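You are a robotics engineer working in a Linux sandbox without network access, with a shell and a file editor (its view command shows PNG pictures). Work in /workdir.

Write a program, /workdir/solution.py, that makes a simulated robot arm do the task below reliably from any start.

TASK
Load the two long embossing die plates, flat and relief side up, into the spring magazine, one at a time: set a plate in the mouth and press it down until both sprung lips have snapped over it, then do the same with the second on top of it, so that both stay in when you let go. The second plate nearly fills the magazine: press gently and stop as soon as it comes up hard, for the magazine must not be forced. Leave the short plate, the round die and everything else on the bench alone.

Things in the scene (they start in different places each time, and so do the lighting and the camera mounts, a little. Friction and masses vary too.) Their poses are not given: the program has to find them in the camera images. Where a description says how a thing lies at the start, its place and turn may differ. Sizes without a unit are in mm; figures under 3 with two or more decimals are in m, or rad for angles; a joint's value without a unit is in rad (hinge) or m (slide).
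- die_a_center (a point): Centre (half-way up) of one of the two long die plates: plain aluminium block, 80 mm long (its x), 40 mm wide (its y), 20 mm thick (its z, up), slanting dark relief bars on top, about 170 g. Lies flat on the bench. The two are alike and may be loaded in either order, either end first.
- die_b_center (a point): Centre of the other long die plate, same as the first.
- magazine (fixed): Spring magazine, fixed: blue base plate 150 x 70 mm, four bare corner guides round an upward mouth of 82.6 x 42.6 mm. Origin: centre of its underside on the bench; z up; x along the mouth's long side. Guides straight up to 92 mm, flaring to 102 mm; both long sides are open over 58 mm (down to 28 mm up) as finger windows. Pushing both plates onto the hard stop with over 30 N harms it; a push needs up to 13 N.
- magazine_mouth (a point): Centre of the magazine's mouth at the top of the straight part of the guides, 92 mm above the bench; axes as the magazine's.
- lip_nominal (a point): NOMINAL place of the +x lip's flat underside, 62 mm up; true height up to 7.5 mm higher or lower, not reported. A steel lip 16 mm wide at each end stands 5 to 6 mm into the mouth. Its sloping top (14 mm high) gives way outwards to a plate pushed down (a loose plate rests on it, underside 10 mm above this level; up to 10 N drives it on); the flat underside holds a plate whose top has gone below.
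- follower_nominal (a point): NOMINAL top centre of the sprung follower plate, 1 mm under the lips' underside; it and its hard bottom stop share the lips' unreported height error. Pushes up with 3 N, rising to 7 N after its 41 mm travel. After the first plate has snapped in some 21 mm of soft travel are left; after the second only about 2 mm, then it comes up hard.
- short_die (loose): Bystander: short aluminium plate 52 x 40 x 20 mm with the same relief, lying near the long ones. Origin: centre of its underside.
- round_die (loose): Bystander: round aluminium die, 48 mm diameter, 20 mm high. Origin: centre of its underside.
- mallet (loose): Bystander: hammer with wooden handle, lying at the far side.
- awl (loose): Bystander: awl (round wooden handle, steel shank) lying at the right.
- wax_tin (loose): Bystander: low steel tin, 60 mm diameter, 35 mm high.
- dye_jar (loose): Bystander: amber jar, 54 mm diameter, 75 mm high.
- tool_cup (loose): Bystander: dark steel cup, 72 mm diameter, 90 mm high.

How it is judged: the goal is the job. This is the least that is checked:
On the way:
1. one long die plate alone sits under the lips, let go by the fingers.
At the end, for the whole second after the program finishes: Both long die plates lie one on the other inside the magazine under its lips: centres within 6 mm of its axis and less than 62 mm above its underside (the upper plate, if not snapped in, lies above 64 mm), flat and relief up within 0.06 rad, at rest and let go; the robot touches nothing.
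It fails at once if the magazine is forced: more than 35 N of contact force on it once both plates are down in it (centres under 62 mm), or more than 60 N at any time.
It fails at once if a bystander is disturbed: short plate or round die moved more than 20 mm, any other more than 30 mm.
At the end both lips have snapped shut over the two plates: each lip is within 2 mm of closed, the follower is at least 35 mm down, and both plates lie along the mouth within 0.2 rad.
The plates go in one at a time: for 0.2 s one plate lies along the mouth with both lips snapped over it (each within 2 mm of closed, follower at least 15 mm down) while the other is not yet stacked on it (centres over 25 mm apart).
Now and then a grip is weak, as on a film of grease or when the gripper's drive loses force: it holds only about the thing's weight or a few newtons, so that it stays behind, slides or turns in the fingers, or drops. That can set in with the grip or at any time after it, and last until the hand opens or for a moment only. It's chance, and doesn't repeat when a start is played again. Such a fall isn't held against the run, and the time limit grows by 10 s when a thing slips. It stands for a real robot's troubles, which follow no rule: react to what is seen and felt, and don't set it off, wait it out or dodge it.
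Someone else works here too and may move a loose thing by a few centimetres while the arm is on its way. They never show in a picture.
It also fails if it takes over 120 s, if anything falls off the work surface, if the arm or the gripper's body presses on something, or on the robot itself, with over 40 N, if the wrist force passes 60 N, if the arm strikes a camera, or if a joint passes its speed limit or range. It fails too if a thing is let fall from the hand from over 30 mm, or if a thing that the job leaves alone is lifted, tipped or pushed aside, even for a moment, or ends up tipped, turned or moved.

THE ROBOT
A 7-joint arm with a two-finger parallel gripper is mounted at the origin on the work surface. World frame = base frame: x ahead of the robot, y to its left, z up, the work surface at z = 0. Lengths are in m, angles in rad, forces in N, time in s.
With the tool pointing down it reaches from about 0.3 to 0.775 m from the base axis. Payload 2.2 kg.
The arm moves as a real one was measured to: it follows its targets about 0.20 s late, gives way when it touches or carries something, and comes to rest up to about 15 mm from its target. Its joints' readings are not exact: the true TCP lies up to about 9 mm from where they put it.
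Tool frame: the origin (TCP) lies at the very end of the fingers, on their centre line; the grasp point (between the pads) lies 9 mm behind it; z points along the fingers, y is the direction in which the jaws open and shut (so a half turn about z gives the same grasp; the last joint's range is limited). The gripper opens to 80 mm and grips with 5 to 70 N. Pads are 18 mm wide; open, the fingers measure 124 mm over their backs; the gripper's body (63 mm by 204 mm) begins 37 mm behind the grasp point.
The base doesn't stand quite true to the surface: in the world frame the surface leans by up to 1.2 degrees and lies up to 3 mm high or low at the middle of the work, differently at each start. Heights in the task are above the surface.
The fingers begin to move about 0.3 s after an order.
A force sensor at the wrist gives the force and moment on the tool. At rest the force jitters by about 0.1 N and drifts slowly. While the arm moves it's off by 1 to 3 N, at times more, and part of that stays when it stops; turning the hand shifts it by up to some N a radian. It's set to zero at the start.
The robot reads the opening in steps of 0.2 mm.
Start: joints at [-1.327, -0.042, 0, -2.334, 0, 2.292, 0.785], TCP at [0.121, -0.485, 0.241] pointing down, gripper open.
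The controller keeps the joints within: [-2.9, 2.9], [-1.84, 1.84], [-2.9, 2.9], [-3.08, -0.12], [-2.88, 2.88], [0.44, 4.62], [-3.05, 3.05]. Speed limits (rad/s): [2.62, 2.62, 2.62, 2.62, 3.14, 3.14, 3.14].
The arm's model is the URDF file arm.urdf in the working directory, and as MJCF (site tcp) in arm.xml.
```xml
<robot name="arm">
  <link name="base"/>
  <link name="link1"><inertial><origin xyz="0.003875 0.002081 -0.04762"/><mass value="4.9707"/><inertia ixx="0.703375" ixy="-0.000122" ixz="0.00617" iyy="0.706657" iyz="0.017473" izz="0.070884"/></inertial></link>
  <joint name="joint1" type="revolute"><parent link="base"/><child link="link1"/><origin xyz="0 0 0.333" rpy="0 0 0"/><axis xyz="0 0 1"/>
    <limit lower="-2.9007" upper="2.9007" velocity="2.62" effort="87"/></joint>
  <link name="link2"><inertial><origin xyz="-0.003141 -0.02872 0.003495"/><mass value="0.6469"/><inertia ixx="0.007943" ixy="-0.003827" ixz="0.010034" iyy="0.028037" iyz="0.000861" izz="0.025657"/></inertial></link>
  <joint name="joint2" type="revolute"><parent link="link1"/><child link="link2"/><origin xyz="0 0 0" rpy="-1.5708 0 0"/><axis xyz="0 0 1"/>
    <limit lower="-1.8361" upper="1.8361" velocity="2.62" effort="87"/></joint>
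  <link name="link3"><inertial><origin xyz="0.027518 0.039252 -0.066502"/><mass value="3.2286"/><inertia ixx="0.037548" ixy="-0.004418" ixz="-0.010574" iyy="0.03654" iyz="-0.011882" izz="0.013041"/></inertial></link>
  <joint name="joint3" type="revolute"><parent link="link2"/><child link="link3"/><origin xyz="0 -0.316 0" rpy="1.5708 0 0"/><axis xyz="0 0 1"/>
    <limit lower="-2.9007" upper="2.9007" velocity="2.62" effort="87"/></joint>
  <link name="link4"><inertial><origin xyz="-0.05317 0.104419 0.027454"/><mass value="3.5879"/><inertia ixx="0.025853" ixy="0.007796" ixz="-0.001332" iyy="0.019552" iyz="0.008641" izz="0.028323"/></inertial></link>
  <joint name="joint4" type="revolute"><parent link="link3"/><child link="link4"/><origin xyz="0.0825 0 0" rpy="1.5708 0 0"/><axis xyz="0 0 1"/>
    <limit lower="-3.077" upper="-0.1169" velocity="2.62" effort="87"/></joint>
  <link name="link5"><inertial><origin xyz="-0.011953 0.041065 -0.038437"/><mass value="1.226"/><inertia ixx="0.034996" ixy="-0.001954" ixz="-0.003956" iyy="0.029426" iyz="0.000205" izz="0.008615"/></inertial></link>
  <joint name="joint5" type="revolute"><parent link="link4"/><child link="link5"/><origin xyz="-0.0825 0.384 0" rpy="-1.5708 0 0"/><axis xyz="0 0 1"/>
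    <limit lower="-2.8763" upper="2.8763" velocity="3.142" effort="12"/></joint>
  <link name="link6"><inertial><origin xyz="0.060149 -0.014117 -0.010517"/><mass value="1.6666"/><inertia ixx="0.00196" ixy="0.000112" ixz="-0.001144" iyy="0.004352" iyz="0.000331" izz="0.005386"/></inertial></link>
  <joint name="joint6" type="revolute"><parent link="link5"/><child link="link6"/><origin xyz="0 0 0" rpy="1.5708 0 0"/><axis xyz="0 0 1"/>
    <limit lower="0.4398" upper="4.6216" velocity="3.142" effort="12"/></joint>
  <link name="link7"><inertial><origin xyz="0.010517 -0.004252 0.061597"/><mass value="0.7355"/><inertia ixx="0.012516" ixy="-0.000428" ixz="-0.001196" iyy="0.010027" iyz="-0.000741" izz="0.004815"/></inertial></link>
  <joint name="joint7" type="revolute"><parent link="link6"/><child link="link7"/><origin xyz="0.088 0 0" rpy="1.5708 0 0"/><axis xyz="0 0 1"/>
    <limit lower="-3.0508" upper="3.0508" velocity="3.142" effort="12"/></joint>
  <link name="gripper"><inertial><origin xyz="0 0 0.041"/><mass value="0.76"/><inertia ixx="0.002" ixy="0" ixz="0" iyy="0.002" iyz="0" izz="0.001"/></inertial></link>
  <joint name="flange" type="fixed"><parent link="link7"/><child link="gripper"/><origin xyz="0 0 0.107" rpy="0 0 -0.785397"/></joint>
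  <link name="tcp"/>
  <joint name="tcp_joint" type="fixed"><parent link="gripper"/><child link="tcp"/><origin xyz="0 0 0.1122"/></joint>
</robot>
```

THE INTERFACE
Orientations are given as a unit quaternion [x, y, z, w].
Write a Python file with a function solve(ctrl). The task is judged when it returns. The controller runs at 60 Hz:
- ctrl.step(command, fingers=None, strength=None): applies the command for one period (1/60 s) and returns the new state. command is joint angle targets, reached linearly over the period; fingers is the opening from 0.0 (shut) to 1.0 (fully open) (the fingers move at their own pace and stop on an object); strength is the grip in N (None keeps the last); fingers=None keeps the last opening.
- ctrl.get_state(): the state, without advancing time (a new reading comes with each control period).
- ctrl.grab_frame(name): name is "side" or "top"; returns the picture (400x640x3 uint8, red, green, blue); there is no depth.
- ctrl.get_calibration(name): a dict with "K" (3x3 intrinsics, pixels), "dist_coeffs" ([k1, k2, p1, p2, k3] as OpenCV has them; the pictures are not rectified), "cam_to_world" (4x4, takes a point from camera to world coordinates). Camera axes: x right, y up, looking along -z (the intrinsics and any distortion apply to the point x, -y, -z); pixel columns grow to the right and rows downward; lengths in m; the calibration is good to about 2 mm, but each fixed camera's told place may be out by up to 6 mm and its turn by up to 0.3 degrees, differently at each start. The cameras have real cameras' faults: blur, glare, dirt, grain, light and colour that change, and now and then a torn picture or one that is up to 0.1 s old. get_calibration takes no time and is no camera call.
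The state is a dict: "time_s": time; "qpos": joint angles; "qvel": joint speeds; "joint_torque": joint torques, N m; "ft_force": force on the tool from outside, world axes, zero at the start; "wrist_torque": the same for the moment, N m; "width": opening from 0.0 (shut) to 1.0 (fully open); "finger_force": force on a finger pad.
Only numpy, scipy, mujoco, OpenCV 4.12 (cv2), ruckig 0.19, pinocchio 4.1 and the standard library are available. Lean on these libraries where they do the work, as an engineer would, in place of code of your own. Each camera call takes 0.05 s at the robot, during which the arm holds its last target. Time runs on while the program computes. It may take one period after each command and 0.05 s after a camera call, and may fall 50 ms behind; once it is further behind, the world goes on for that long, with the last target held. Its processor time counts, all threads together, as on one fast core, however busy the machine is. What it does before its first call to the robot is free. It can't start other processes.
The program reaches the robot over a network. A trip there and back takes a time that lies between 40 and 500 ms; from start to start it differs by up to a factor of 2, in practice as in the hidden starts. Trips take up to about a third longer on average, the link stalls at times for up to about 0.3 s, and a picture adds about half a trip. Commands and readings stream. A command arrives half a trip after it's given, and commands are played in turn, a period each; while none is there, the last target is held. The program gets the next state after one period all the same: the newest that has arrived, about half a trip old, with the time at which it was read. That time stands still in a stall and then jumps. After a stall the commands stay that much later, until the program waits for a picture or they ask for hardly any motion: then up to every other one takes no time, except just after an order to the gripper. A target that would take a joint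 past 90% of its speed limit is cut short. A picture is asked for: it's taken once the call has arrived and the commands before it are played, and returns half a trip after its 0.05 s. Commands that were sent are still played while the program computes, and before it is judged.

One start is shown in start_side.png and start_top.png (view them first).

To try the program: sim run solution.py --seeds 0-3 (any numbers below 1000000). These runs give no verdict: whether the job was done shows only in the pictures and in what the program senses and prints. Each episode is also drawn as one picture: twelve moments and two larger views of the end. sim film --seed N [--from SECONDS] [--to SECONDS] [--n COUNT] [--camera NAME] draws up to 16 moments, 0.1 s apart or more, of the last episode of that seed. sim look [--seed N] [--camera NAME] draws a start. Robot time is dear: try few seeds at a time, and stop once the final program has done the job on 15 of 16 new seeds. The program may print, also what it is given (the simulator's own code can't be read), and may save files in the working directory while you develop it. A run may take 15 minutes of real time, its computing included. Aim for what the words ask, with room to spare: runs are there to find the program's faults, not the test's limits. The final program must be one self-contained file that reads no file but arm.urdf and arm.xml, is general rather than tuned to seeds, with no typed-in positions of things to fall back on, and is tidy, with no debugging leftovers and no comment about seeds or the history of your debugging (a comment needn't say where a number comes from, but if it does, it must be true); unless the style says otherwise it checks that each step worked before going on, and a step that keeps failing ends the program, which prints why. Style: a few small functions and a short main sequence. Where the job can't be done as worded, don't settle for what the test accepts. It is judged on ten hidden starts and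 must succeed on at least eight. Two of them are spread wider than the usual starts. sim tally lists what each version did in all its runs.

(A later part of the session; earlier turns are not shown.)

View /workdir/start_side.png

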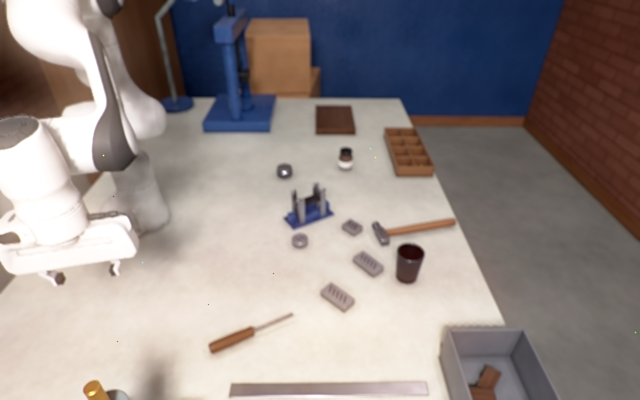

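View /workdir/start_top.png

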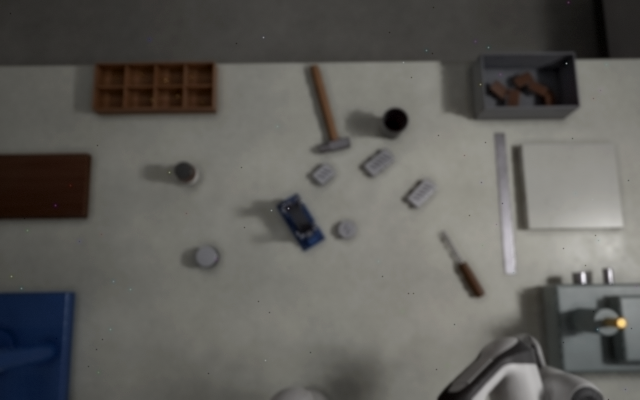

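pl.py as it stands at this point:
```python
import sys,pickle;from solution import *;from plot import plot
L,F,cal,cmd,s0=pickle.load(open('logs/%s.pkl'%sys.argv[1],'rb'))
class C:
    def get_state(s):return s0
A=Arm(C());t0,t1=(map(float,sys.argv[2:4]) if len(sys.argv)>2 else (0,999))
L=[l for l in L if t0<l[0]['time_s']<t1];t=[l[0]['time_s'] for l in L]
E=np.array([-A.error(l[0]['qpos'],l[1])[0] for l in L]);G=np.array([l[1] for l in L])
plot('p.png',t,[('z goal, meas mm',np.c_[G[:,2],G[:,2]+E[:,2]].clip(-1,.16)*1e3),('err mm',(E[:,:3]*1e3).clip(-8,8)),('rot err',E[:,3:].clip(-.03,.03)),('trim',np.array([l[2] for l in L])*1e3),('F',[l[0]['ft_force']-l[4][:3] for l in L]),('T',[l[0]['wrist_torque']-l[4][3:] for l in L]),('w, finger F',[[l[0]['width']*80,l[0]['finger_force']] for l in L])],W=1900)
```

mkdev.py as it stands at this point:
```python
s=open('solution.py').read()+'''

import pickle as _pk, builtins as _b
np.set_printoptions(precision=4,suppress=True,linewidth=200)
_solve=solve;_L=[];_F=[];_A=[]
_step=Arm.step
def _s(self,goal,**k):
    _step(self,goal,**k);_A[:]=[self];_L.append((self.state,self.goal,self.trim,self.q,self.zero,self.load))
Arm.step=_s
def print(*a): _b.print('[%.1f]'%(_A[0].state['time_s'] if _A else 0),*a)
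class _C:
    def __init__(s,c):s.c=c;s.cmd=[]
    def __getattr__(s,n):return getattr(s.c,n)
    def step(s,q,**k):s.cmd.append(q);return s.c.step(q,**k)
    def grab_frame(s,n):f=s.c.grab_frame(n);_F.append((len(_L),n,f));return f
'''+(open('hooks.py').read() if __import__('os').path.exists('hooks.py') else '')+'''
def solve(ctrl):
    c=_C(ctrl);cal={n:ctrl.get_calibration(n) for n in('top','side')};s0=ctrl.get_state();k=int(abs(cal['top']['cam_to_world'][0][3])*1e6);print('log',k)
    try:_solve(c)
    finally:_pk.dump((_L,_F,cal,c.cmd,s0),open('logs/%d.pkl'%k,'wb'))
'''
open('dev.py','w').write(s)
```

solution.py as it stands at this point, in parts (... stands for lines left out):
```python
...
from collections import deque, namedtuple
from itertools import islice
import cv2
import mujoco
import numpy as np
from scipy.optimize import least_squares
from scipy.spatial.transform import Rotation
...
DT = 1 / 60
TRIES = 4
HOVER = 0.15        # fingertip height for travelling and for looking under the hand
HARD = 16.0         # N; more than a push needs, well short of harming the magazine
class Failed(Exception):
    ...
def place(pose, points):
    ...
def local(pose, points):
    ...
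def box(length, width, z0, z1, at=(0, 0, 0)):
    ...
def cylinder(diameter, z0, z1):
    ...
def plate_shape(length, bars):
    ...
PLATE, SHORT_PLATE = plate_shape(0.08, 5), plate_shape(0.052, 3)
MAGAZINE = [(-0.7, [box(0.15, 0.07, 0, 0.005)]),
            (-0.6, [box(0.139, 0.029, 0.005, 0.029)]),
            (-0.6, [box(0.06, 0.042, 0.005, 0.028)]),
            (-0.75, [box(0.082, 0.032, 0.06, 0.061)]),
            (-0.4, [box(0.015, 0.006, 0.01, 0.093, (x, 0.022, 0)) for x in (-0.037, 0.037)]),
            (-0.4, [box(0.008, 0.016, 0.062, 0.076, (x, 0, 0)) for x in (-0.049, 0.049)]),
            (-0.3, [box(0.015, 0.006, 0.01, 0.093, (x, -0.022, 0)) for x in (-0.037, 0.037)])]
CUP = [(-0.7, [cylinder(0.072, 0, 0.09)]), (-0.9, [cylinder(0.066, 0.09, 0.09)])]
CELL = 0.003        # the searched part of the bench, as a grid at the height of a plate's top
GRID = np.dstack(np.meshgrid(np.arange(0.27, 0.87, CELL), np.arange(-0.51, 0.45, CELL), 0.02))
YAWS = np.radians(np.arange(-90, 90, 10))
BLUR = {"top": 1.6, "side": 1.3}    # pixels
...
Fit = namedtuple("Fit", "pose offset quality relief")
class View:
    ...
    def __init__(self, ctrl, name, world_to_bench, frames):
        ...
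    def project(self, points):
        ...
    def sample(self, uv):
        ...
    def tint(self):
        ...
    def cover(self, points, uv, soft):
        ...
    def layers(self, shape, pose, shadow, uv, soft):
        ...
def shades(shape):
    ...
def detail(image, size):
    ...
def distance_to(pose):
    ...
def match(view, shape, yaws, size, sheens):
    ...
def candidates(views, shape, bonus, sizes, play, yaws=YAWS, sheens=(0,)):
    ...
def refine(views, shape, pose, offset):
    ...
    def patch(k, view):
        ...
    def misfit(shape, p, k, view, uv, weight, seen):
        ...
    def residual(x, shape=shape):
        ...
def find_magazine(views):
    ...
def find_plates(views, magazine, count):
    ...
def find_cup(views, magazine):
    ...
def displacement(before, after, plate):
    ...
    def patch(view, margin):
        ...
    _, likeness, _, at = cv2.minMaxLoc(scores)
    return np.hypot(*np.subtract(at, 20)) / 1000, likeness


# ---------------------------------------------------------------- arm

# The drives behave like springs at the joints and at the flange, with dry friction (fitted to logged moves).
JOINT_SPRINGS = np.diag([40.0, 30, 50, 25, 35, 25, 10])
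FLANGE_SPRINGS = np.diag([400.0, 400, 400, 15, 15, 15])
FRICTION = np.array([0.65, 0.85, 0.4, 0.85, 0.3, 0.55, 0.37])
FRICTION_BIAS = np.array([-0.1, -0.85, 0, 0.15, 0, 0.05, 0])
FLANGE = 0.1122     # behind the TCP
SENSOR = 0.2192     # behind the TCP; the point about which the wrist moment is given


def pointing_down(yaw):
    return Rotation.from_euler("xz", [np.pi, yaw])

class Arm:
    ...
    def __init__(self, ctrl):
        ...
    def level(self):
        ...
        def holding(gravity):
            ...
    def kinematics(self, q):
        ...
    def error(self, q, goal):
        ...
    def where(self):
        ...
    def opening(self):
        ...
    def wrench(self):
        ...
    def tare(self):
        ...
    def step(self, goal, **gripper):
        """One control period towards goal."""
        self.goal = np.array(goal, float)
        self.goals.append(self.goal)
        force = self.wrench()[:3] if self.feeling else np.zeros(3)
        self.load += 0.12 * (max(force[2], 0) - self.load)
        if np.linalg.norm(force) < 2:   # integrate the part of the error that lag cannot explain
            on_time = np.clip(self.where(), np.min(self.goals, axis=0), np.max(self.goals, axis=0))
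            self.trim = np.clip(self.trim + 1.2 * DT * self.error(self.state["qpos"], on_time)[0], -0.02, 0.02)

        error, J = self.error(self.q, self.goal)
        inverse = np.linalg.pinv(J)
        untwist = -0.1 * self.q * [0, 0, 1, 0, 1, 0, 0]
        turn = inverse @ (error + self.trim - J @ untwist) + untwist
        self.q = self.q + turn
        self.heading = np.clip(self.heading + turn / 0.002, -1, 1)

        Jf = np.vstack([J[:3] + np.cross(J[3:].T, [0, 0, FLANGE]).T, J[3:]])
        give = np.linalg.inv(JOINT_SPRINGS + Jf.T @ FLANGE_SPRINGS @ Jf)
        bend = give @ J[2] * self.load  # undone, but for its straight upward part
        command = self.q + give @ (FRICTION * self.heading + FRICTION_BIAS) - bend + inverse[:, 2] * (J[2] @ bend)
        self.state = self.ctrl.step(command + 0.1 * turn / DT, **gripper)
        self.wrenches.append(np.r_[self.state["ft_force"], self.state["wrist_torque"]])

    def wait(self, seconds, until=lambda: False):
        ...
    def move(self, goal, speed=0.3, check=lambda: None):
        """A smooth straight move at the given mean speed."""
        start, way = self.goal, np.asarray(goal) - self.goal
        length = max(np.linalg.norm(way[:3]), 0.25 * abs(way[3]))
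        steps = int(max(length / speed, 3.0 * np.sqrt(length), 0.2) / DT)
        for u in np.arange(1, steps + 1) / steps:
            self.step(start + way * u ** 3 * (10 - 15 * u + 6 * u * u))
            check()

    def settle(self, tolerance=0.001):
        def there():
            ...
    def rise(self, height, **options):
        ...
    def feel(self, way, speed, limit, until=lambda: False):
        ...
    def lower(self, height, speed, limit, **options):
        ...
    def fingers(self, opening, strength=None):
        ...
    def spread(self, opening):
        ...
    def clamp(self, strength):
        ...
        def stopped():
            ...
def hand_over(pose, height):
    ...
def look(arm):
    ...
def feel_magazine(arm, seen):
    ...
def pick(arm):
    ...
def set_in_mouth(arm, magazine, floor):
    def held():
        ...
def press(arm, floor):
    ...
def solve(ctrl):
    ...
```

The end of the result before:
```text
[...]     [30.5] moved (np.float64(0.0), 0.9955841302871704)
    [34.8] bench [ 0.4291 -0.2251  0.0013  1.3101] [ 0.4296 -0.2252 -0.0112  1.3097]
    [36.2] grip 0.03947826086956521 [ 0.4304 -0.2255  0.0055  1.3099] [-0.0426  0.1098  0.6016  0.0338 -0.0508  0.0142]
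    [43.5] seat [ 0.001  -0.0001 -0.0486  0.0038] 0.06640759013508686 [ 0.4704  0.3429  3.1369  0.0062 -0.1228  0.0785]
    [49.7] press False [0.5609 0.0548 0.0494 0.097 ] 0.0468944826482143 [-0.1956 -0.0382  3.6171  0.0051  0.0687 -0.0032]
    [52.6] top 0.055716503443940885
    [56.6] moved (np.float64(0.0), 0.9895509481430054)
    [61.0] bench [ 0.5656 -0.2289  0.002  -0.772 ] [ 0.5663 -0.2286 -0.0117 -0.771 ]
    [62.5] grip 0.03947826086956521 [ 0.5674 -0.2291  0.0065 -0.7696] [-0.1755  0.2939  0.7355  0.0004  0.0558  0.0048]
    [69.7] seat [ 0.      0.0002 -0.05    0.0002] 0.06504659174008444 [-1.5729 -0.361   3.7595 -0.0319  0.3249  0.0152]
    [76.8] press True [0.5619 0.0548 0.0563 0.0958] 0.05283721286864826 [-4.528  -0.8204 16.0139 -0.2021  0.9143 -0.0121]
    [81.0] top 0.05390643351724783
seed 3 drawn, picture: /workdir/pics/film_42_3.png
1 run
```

```bash
cd /workdir; python3 pl.py 276801 0 45; cp p.png p1.png; python3 pl.py 276801 40 84
```

View /workdir/p1.png

View /workdir/p.png

View /workdir/pics/film_42_3.png

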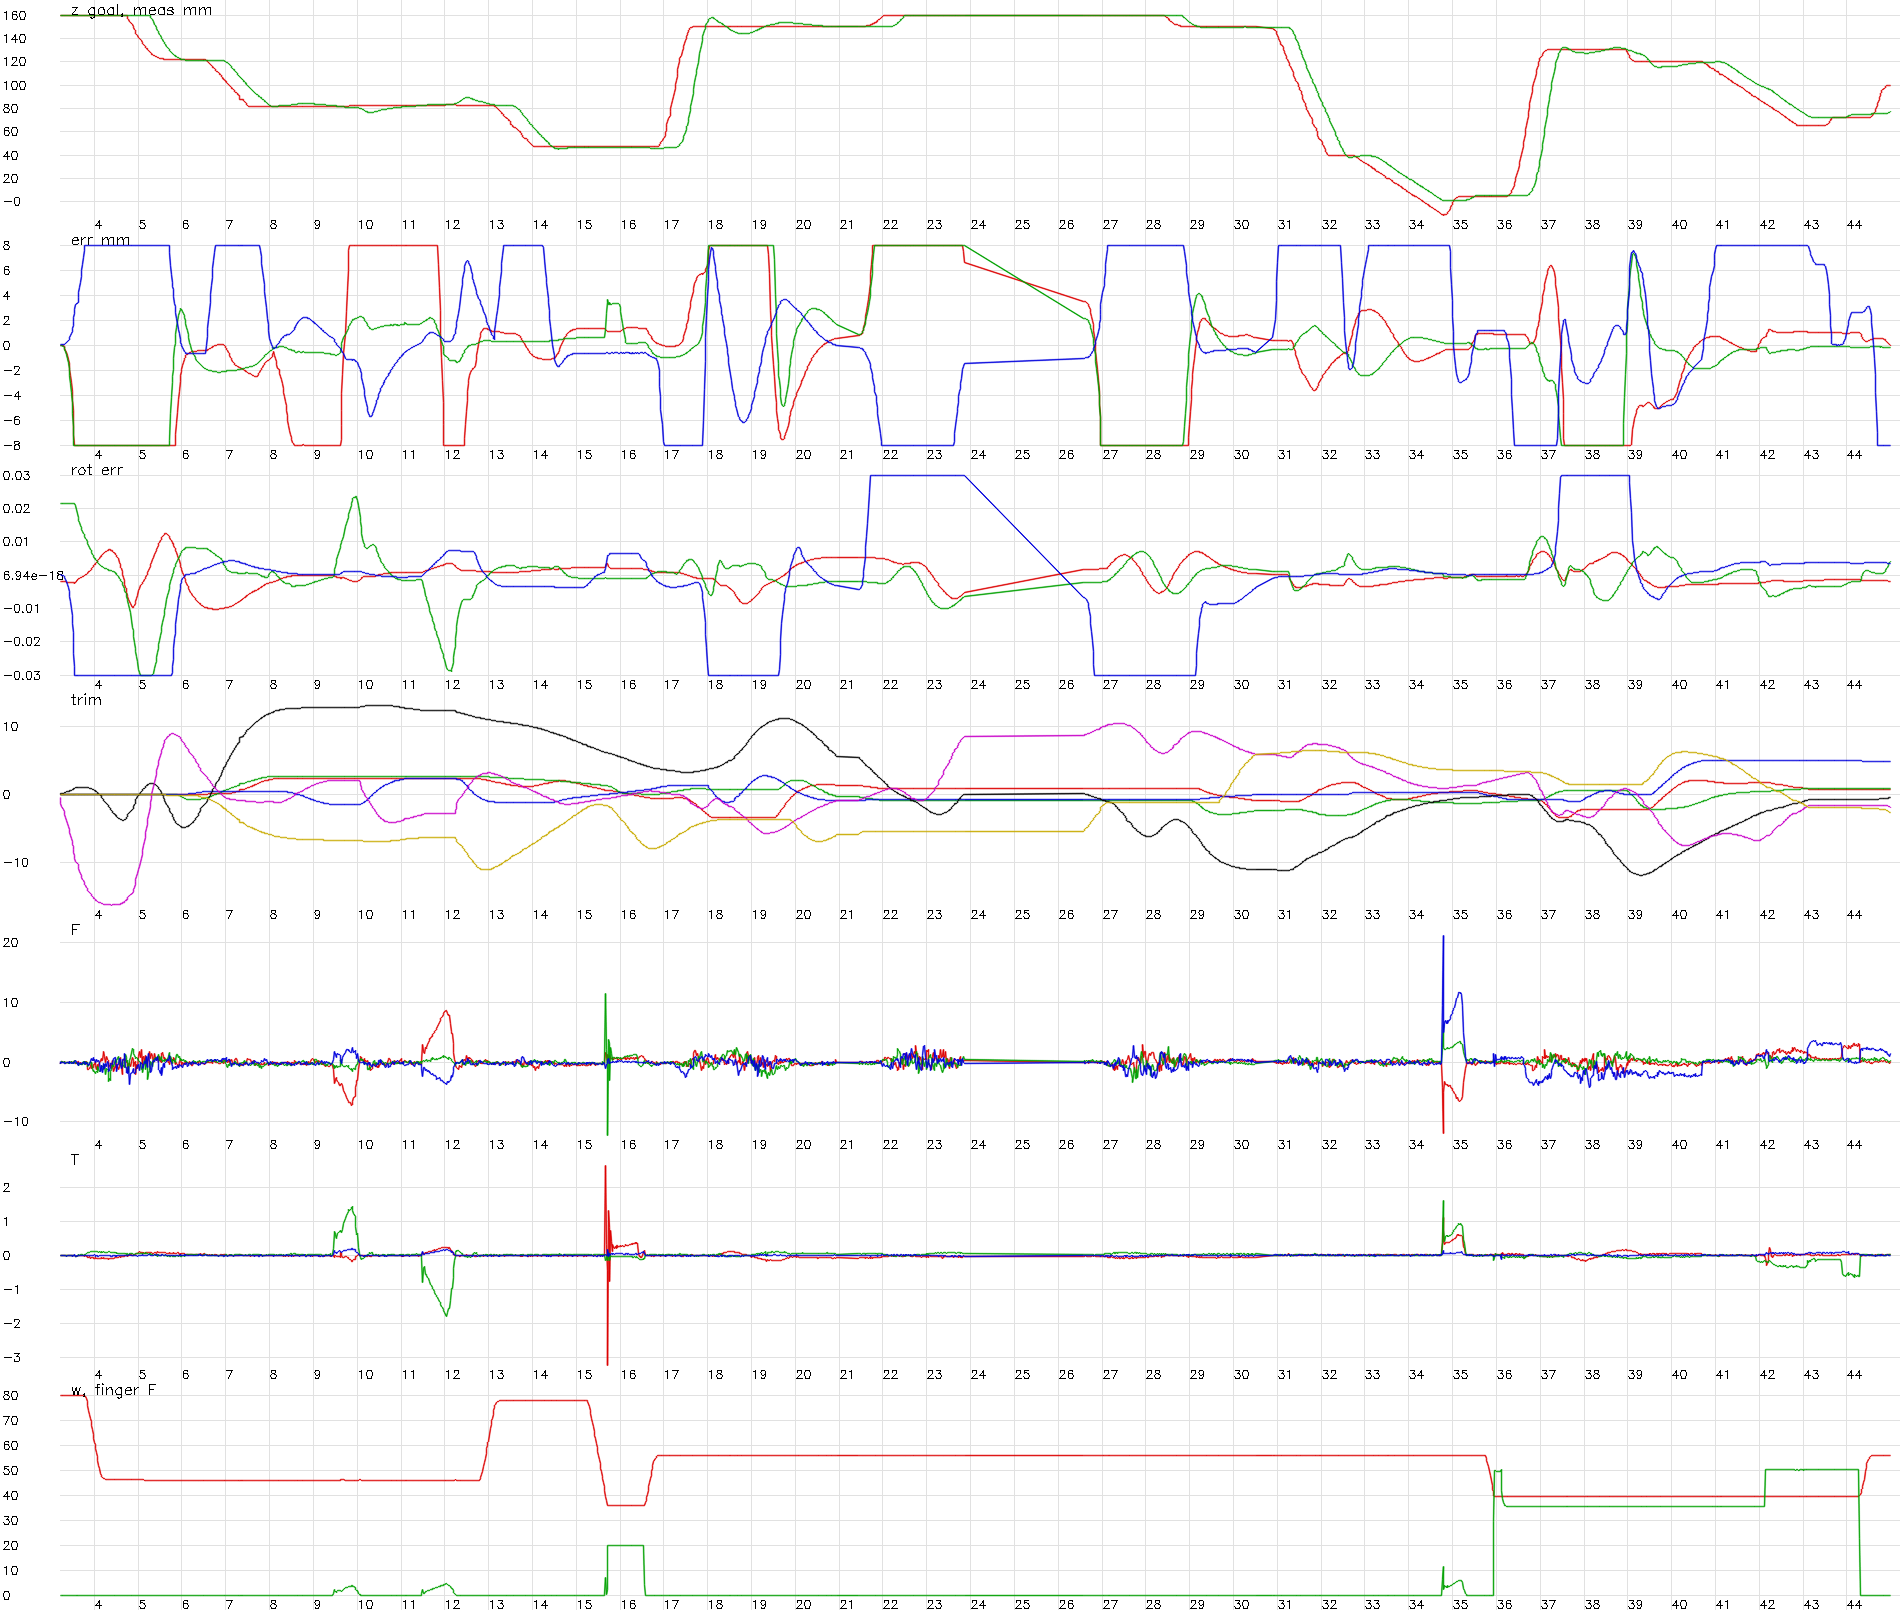

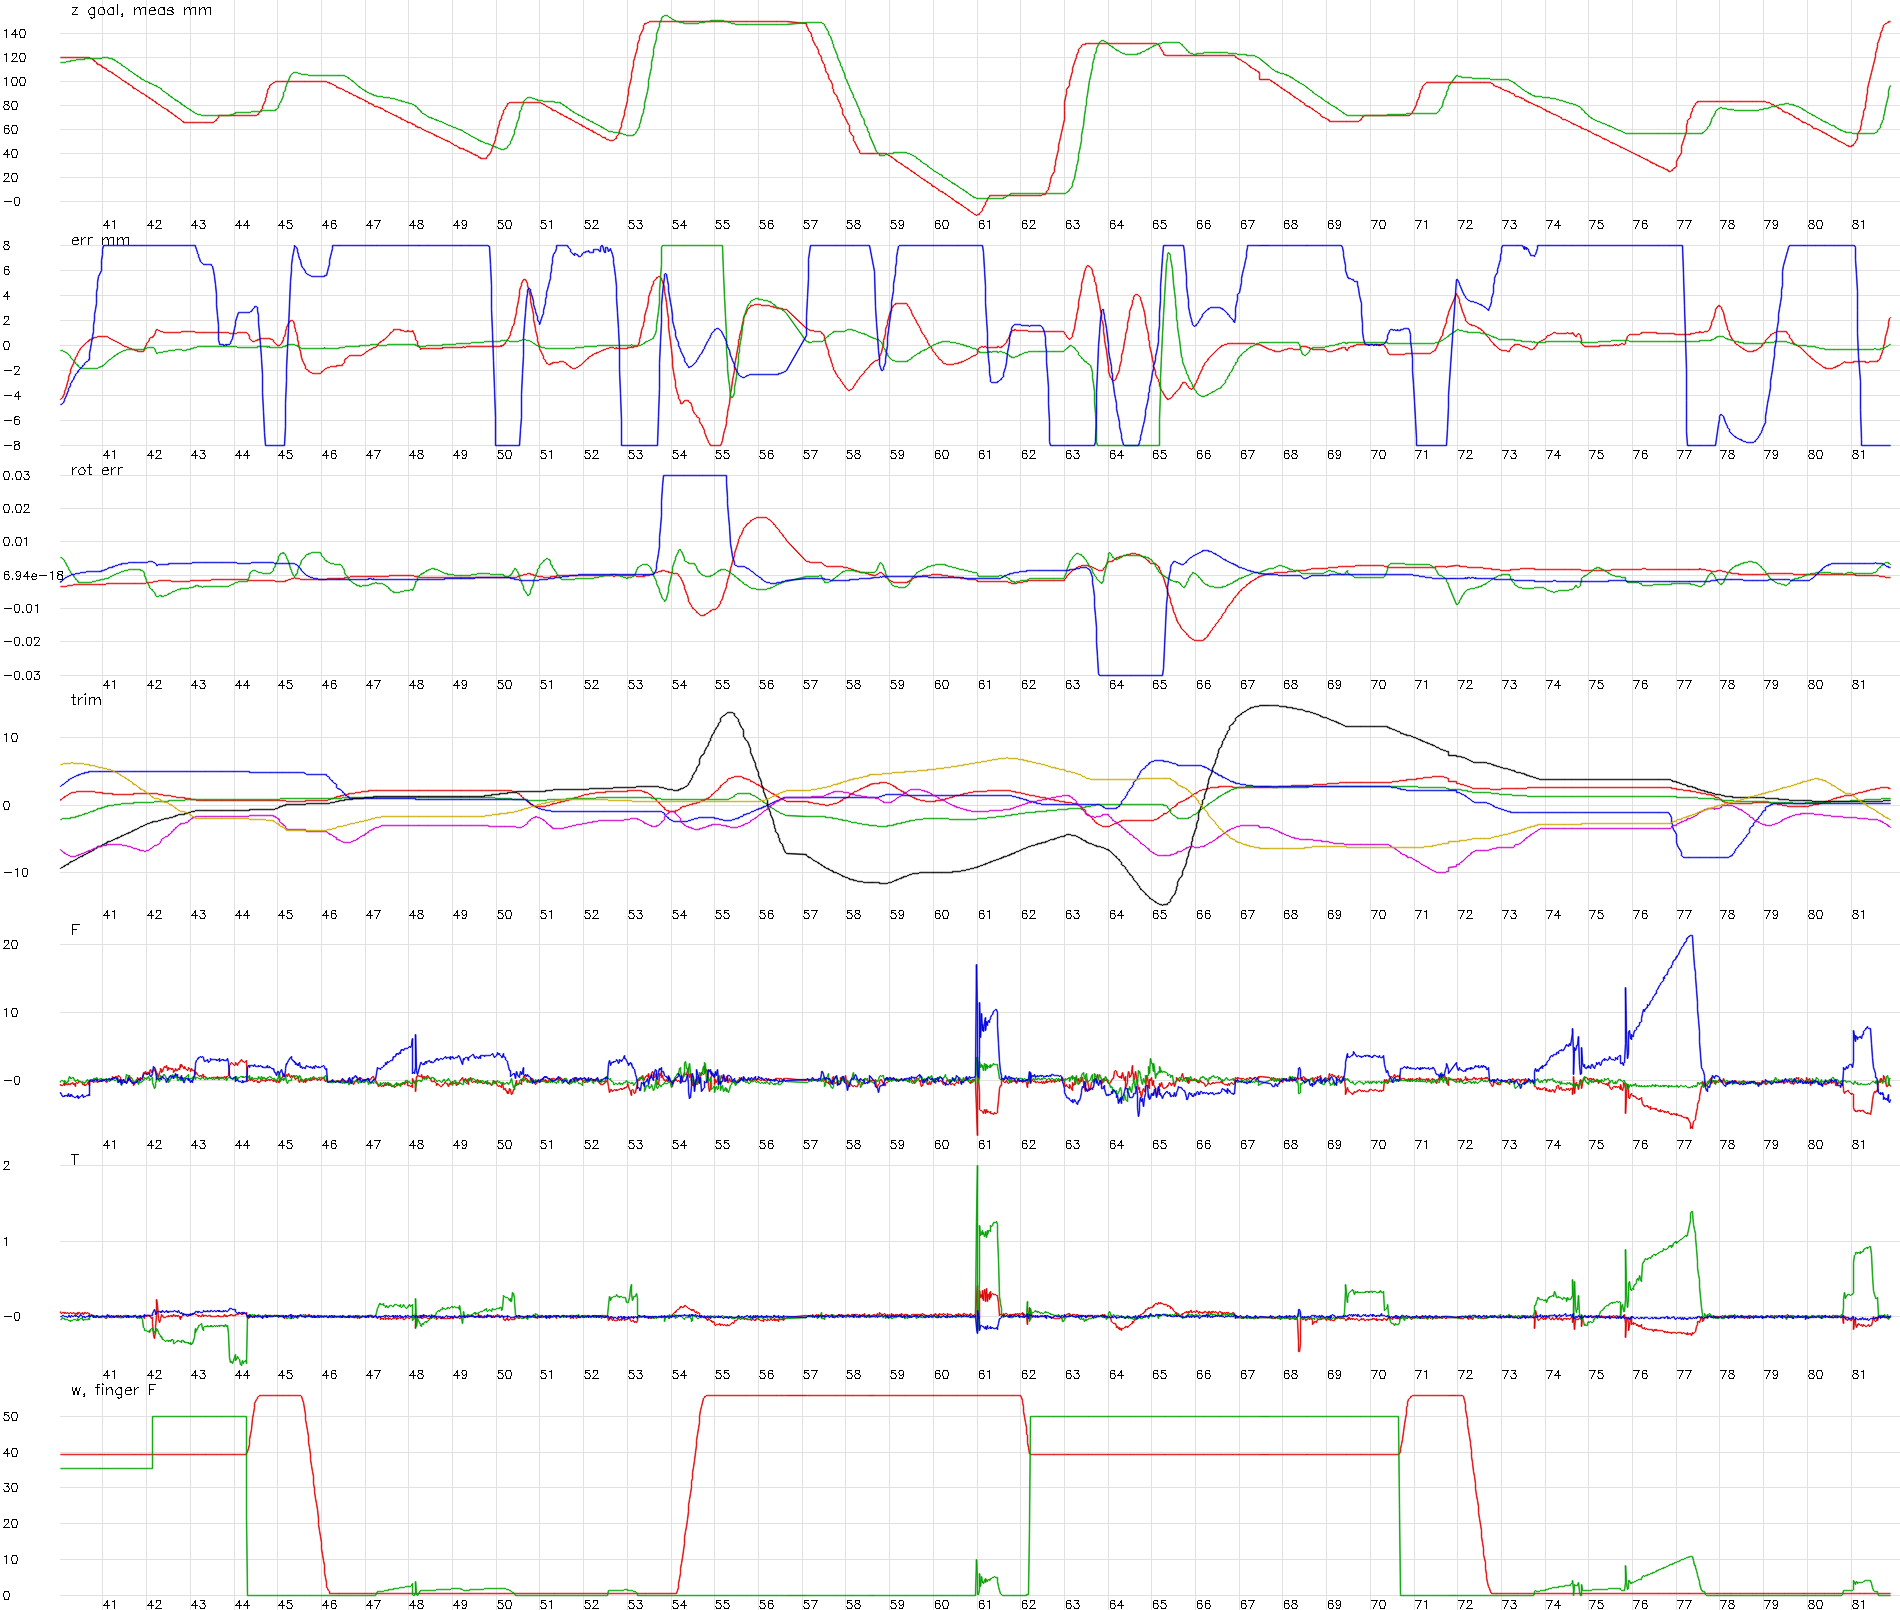

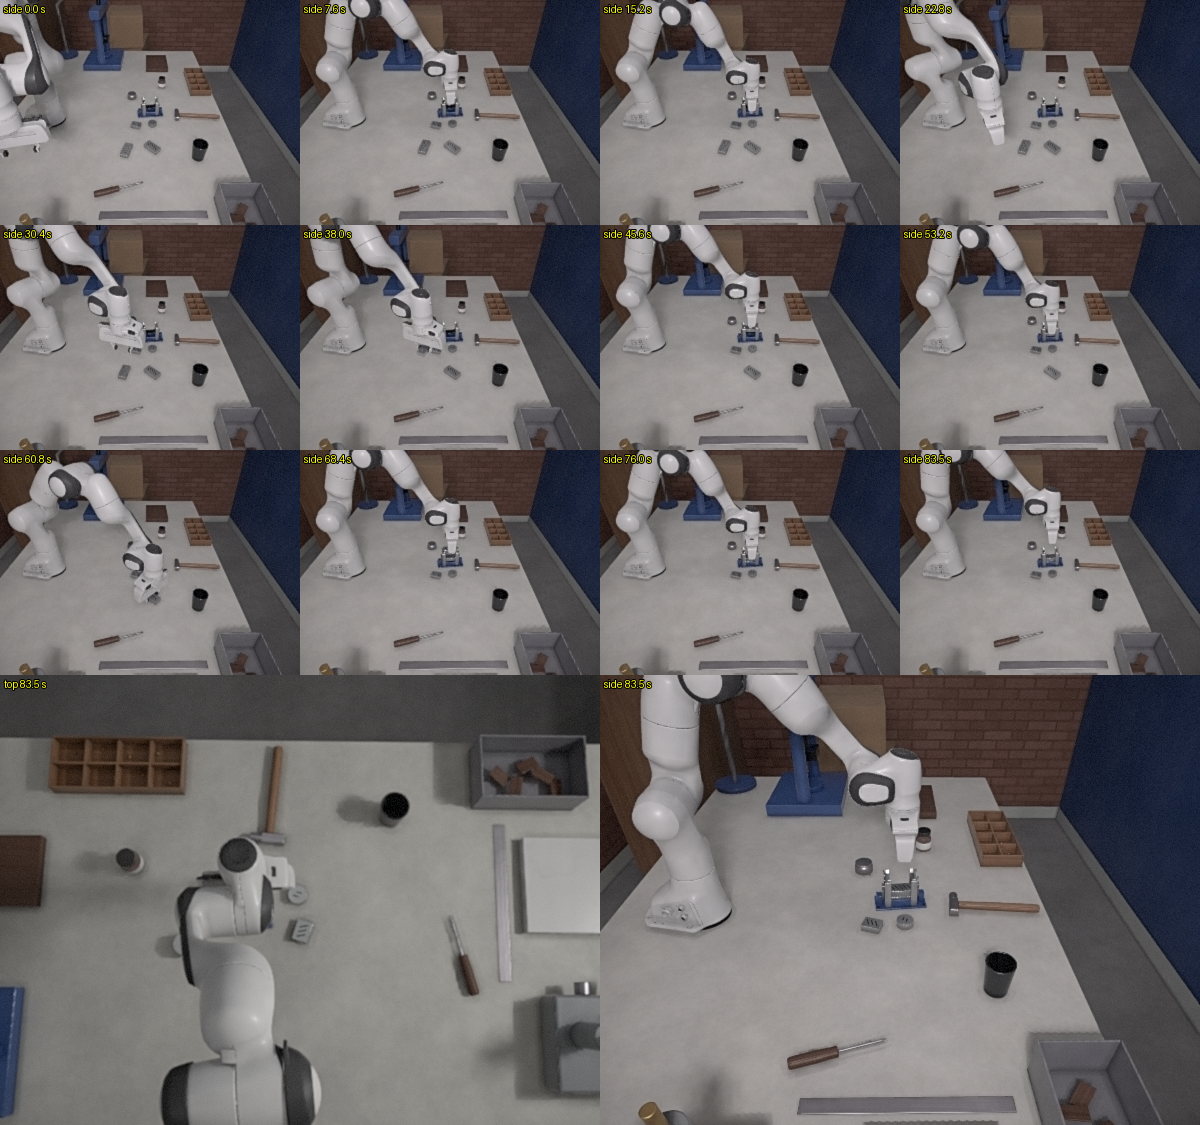

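```bash
cd /workdir; cat > hooks.py <<'E'
def _solve(ctrl):
    arm=Arm(ctrl);views=look(arm);seen,offset=find_magazine(views);views[1].pose[:2,3]-=offset
    plates=find_plates(views,seen,2);p=min(plates,key=lambda p:np.hypot(*(p-seen)[:2]))
    arm.fingers(.03);arm.move(hand_over(p+[0,0,np.pi/2],HOVER));arm.wait(.5)
    views=look(arm);views[1].pose[:2,3]-=offset;plates=find_plates(views,seen,2);p=min(plates,key=lambda p:np.hypot(*(p-seen)[:2]));print(plates)
    arm.move(hand_over(p+[0,0,np.pi/2],HOVER));arm.settle();arm.tare();arm.lower(.05,.09,6);arm.lower(-.02,.025,4);print(arm.where());arm.wait(.5);print(arm.wrench())
    a=arm.where();way=place((0,0,p[2]),[0,.04,0]);way*=np.sign(way[:2]@(p-seen)[:2])
    for i in range(4):
        arm.feel(way/4,.03,15,until=lambda:np.linalg.norm(arm.goal-arm.goals[-2])<1e-9);print(arm.where()-a,arm.wrench())
    arm.wait(.8);print(arm.where()-a,arm.wrench());arm.move(np.r_[arm.where()[:3],arm.goal[3]]);arm.rise(HOVER)
    views=look(arm);views[1].pose[:2,3]-=offset;plates=find_plates(views,seen,2);print([q-p for q in plates])
E
python3 mkdev.py; sim run dev.py --seeds 22; sim run dev.py --seeds 7;  sim run dev.py --seeds 37; rm hooks.py
```

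```bash
cd /workdir; cat > fr.py <<'E'
import sys,pickle,glob;from solution import *
np.set_printoptions(precision=2,suppress=True,linewidth=200)
for f in sorted(glob.glob('logs/*.pkl')):
    L,F,cal,cmd,s0=pickle.load(open(f,'rb'))
    class C:
        def get_state(s):return s0
    A=Arm(C());m,d=A.model,A.data;m.opt.gravity[:]=0,0,-9.81
    def g(q,v):
        d.qpos[:]=q;d.qvel[:]=v;mujoco.mj_forward(m,d);return d.qfrc_bias.copy()
    b=s0['joint_torque']-g(s0['qpos'],0)
    V=np.array([l[0]['qvel'] for l in L]);T=np.array([l[0]['joint_torque']-g(l[0]['qpos'],l[0]['qvel'])-b for l in L]);Fo=np.array([np.linalg.norm(l[0]['ft_force']) for l in L])
    ok=(Fo<1.2)&(abs(V).max(1)<.25)
    P=np.array([np.median(T[ok&(V[:,j]>.004),j]) if (ok&(V[:,j]>.004)).sum()>5 else np.nan for j in range(7)]);N=np.array([np.median(T[ok&(V[:,j]<-.004),j]) if (ok&(V[:,j]<-.004)).sum()>5 else np.nan for j in range(7)])
    print(f,'fric',(P-N)/2,'bias',(P+N)/2)
E
python3 fr.py
```

```text
seed 22: ran (27.97 s, 3.47 s of it while the program computed)
  peaks (forces smoothed over 0.04 s; joint_speed as a share of its limit): {'wrist_N': 8.26, 'joint_speed': 0.47}
  printed:
    [0.0] log 286403
    [8.0] [array([ 0.496 , -0.1529, -0.9955]), array([ 0.4712,  0.0186, -0.1646])]
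    [17.6] [0.4702 0.0174 0.0228 1.4097]
    [18.1] [-1.4136 -0.0423  6.5358 -0.0245  0.2163  0.0011]
    [18.5] [ 0.     -0.0001 -0.      0.0005] [-1.1926  0.6029  6.8564  0.1208  0.1907 -0.0022]
    [18.8] [ 0.     -0.007  -0.0001  0.0038] [ 0.8142  1.775   7.9353  0.3831 -0.1785  0.0152]
    [19.2] [-0.0019 -0.0177 -0.0001  0.003 ] [ 0.8203  1.1554  7.1388  0.3531 -0.2425  0.0236]
    [19.5] [-0.0034 -0.0243 -0.0001  0.0037] [ 0.4407  2.1247  6.6554  0.3849 -0.2228  0.0212]
    [20.3] [-0.0057 -0.0376 -0.0001  0.0021] [ 0.5626  0.492   6.5933  0.216  -0.2269  0.0196]
    [24.1] [array([-0.0011, -0.0377,  0.0014]), array([ 0.0247, -0.1715, -0.8306])]
seed 22 drawn, picture: /workdir/pics/film_43_22.png
1 run
seed 7: ran (29.94 s, 3.48 s of it while the program computed)
  peaks (forces smoothed over 0.04 s; joint_speed as a share of its limit): {'wrist_N': 10.57, 'joint_speed': 0.43}
  printed:
    [0.0] log 250678
    [8.8] [array([ 0.4787, -0.0134, -0.1546]), array([ 0.4822, -0.3573, -1.2728])]
    [18.9] [ 0.478  -0.0135  0.0258  1.4177]
    [19.4] [-1.6358  0.3525  8.6229  0.0499  0.328   0.0082]
    [19.8] [ 0.      0.     -0.     -0.0001] [-1.7009  0.3805  8.8467  0.0283  0.3248  0.0288]
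    [20.1] [-0.0002 -0.0036 -0.      0.0025] [ 0.0057  2.6077  7.7863  0.415  -0.0655  0.0016]
    [20.5] [-0.0012 -0.0137 -0.0001  0.0029] [-0.1001  2.4559 10.3831  0.4881 -0.1116  0.011 ]
    [20.8] [-0.0023 -0.0231 -0.0002  0.0031] [ 0.6847  2.6024 10.806   0.4758 -0.1871  0.006 ]
    [21.6] [-0.0056 -0.0378 -0.0002  0.0021] [ 0.4153  1.1167  9.5046  0.1841 -0.296  -0.0067]
    [25.5] [array([-0.0059, -0.0363, -0.0024]), array([ 0.0035, -0.3438, -1.119 ])]
seed 7 drawn, picture: /workdir/pics/film_44_7.png
1 run
seed 37: ran (27.62 s, 3.67 s of it while the program computed)
  peaks (forces smoothed over 0.04 s; joint_speed as a share of its limit): {'wrist_N': 6.9, 'joint_speed': 0.46}
  printed:
    [0.0] log 313616
    [8.0] [array([0.6905, 0.0082, 0.3248]), array([ 0.5305, -0.0003, -0.2382])]
    [17.5] [ 0.5294 -0.0011  0.0233  1.3353]
    [18.0] [-1.1915  0.0578  5.3268 -0.0059  0.2049 -0.009 ]
    [18.3] [-0.     -0.0006 -0.      0.0014] [-0.1471  1.7084  4.9924  0.3101 -0.0013  0.0228]
    [18.7] [-0.0008 -0.0091 -0.0001  0.0025] [ 0.6865  1.1749  5.9545  0.3534 -0.1747  0.027 ]
    [19.0] [-0.0031 -0.0183 -0.0001  0.0022] [ 1.2094  1.4628  5.674   0.3423 -0.2222  0.0306]
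    [19.4] [-0.0057 -0.0276 -0.0001  0.0022] [-0.0465  1.7313  6.1763  0.3366 -0.201   0.0357]
    [20.2] [-0.0082 -0.0376 -0.0002  0.0017] [ 0.0949  1.4314  5.3288  0.2064 -0.153   0.0124]
    [24.0] [array([-0.0038, -0.0293, -0.3476]), array([0.1598, 0.0086, 0.5642])]
seed 37 drawn, picture: /workdir/pics/film_45_37.png
1 run
```

```text
logs/250678.pkl fric [0.78 1.22 0.61 0.84 1.29 0.62 0.39] bias [-0.19 -0.94 -0.05  0.15  0.01  0.04  0.02]
logs/276801.pkl fric [0.81 1.18 0.58 0.92 1.16 0.62 0.4 ] bias [-0.38 -0.97 -0.23  0.3   0.07  0.09  0.  ]
logs/286403.pkl fric [0.82 1.14 0.59 0.82 1.28 0.62 0.39] bias [-0.17 -0.98 -0.05  0.15 -0.    0.02  0.02]
logs/313616.pkl fric [0.82 1.23 0.58 0.85  nan 0.63 0.41] bias [-0.22 -0.95 -0.07  0.19   nan  0.02  0.03]
```

```bash
cd /workdir; python3 - <<'E'
s=open('solution.py').read()
a=s.index("JOINT_SPRINGS =");b=s.index("FLANGE = 0.1122")
s=s[:a]+'''JOINT_SPRINGS, FLANGE_SPRINGS = np.diag([40, 30, 50, 25, 35, 25, 10]), np.diag([400, 400, 400, 15, 15, 15])
JOINT_DAMPERS, FLANGE_DAMPERS = np.diag([4, 6, 5, 5, 3, 2, 1]), np.diag([37, 37, 37, 2, 2, 2])
FRICTION = np.array([0.75, 1.08, 0.55, 0.8, 1.15, 0.58, 0.38])
FRICTION_BIAS = np.array([-0.2, -0.95, -0.05, 0.17, 0, 0.04, 0])
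P=dict(d=1.,g=1.2,eps=.002,vmax=.05,fr=1.,m=0.,T=3.)
'''+s[b:]
s=s.replace("if np.linalg.norm(force) < 2:  ","if np.linalg.norm(force) < 2 and np.ptp(self.goals,axis=0)[[0,1,3]].max()<P['vmax']:  ").replace("1.2 * DT * self.error","P['g'] * DT * self.error").replace("turn / 0.002","turn / P['eps']").replace("3.0 * np.sqrt","P['T'] * np.sqrt")
s=s.replace("give @ (FRICTION * self.heading + FRICTION_BIAS)","give @ (P['fr']*FRICTION * self.heading + FRICTION_BIAS+P['d']*(JOINT_DAMPERS + Jf.T @ FLANGE_DAMPERS @ Jf)@turn/DT)").replace("command + 0.1 * turn / DT","command")
open('solution.py','w').write(s)
E
cat > fake.py <<'E'
from solution import *;import solution as S,pickle
from multiprocessing import Pool
class Fake:
    def __init__(s,delay,fs):
        s.m=m=mujoco.MjModel.from_xml_path('arm.xml');s.d=mujoco.MjData(m);m.opt.timestep=1/480;m.opt.noslip_iterations=5
        m.dof_frictionloss[:]=np.array([.8,1.17,.59,.85,1.25,.62,.4])*fs;s.d.qpos[:]=[-1.327,-.042,0,-2.334,0,2.292,.785];mujoco.mj_forward(m,s.d)
        s.buf=deque([s.d.qpos.copy()]*delay);s.t=0;s.prev=s.buf[0];s.vmax=0
    def get_state(s): return dict(time_s=s.t,qpos=s.d.qpos.copy(),qvel=s.d.qvel.copy(),joint_torque=s.d.qfrc_bias.copy(),ft_force=np.zeros(3),wrist_torque=np.zeros(3),width=1)
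    def step(s,q,**k):
        s.buf.append(q);c=s.buf.popleft();m,d=s.m,s.d;J=np.zeros((6,7));mujoco.mj_jacBody(m,d,J[:3],J[3:],8)
        K=JOINT_SPRINGS+J.T@FLANGE_SPRINGS@J;D=JOINT_DAMPERS+J.T@FLANGE_DAMPERS@J;s.vmax=max(s.vmax,abs(c-s.prev).max()*60)
        for i in range(8):
            d.qfrc_applied[:]=K@(s.prev+(c-s.prev)*(i+1)/8-d.qpos)-D@d.qvel+d.qfrc_bias-FRICTION_BIAS*1.1;mujoco.mj_step(m,d)
        s.prev=c;s.t+=DT;return s.get_state()
def run(o):
    P.update(o);st=[];dr=[];ov=[];vm=0
    for delay,fs in((14,1),(28,1.08),(20,.92)):
        c=Fake(delay,fs);a=Arm(c);a.world_to_bench
        for p in[(.56,.05,.1),(.43,-.25,1.3),(.67,.15,-.4),(.68,-.2,-.7),(.4,.12,.5),(.48,-.35,.2)]:
            z=[];a.move(hand_over(p,.15),check=lambda:z.append(a.where()[2]));t=c.t;a.settle();st.append(c.t-t);ov.append(.15-min(z[len(z)//2:]));a.tare();e=[]
            f=lambda:e.append(np.hypot(*(a.where()-a.goal)[:2]))
            a.lower(.04,.09,9,until=f);n=len(e);a.lower(.005,.025,9,until=f);dr.append((max(e[:n]),max(e[n:]),e[-1]));a.rise(.15)
        vm=max(vm,c.vmax)
    return o,np.mean(st).round(2),(np.mean(dr,0)*1e3).round(1),(np.max(dr,0)*1e3).round(1),round(max(ov)*1e3,1),round(vm,1)
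if __name__=='__main__':
    b=dict(P)
    for r in Pool(4).map(run,[{**b,**x} for x in[{},dict(d=.7),dict(d=.4),dict(d=0),dict(g=.7),dict(g=1.6),dict(eps=.0007),dict(eps=.005),dict(vmax=.01),dict(vmax=9),dict(fr=1.07),dict(T=3.6)]]):print({k:v for k,v in r[0].items() if v!=b[k]},*r[1:])
E
OMP_NUM_THREADS=1 python3 fake.py
```

```text
{} 1.45 [2.8 3.6 0.9] [3.8 4.6 2.3] 6.0 4.2
{'d': 0.7} 1.32 [2.4 2.4 0.5] [3.6 3.5 0.9] 4.5 3.1
{'d': 0.4} 1.26 [2.  2.  0.4] [2.9 2.4 0.8] 4.3 2.7
{'d': 0} 1.36 [1.9 2.3 0.6] [2.8 3.2 1. ] 5.1 2.3
{'g': 0.7} 1.45 [2.7 2.8 0.6] [3.8 4.7 1. ] 4.5 3.6
{'g': 1.6} 1.47 [3.  3.3 1.1] [4.1 3.9 3.7] 7.4 4.3
{'eps': 0.0007} 1.34 [2.1 2.4 0.8] [2.9 3.  2. ] 5.8 4.5
{'eps': 0.005} 1.49 [3.7 3.5 1.1] [5.7 5.4 2.8] 6.3 2.4
{'vmax': 0.01} 1.44 [2.9 3.6 0.8] [4.2 4.6 2.3] 3.7 3.1
{'vmax': 9} 1.5 [2.6 3.6 0.9] [3.3 4.4 2.3] 7.8 4.4
{'fr': 1.07} 1.47 [2.9 3.3 0.8] [4.  4.1 2.7] 6.2 4.6
{'T': 3.6} 1.38 [2.5 3.6 0.8] [3.6 4.5 2.1] 4.6 3.9
```

```bash
cd /workdir; python3 - <<'E'
s=open('fake.py').read()
a=s.index("    for r in Pool")
s=s[:a]+'''    b.update(d=0,vmax=.01,eps=.001,g=.8,T=3.3)
    for r in Pool(4).map(run,[{**b,**x} for x in[{},dict(d=.3),dict(d=.5),dict(g=0),dict(g=.5),dict(g=1.2),dict(eps=.0003),dict(eps=.002),dict(vmax=.003),dict(vmax=9),dict(fr=1.06),dict(fr=.93),dict(T=4),dict(fr=1.06,eps=.0003,g=.5)]]):print({k:v for k,v in r[0].items() if v!=b[k]},*r[1:])
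'''
open('fake.py','w').write(s)
E
OMP_NUM_THREADS=1 python3 fake.py
```

```text
{} 1.4 [1.8 1.9 0.3] [2.4 2.6 0.5] 4.2 2.5
{'d': 0.3} 1.19 [1.7 1.7 0.3] [2.2 2.1 0.6] 3.2 2.8
{'d': 0.5} 0.95 [1.7 1.8 0.3] [2.1 2.  0.6] 2.9 3.0
{'g': 0} 0.83 [1.9 1.5 0.6] [2.5 2.5 1.4] 4.3 2.4
{'g': 0.5} 1.06 [2.1 1.7 0.2] [2.6 2.7 0.5] 4.1 2.4
{'g': 1.2} 1.4 [1.6 2.4 0.7] [2.1 3.3 1.5] 4.3 2.5
{'eps': 0.0003} 1.39 [1.9 2.2 0.4] [3.  3.2 0.7] 4.2 2.9
{'eps': 0.002} 1.4 [1.9 1.9 0.3] [2.4 2.4 0.5] 4.2 2.2
{'vmax': 0.003} 1.4 [1.8 1.9 0.3] [2.5 2.6 0.5] 4.2 2.5
{'vmax': 9} 1.15 [1.8 2.  0.3] [2.2 2.6 0.6] 5.1 2.5
{'fr': 1.06} 1.38 [1.8 2.  0.4] [2.3 2.7 0.7] 3.9 2.6
{'fr': 0.93} 1.4 [1.8 1.9 0.3] [3.1 3.2 0.6] 4.5 2.3
{'T': 4} 1.36 [1.7 2.  0.3] [2.6 2.6 0.6] 3.5 2.4
{'g': 0.5, 'eps': 0.0003, 'fr': 1.06} 0.96 [2.2 2.  0.3] [2.7 2.8 0.6] 3.9 3.0
```

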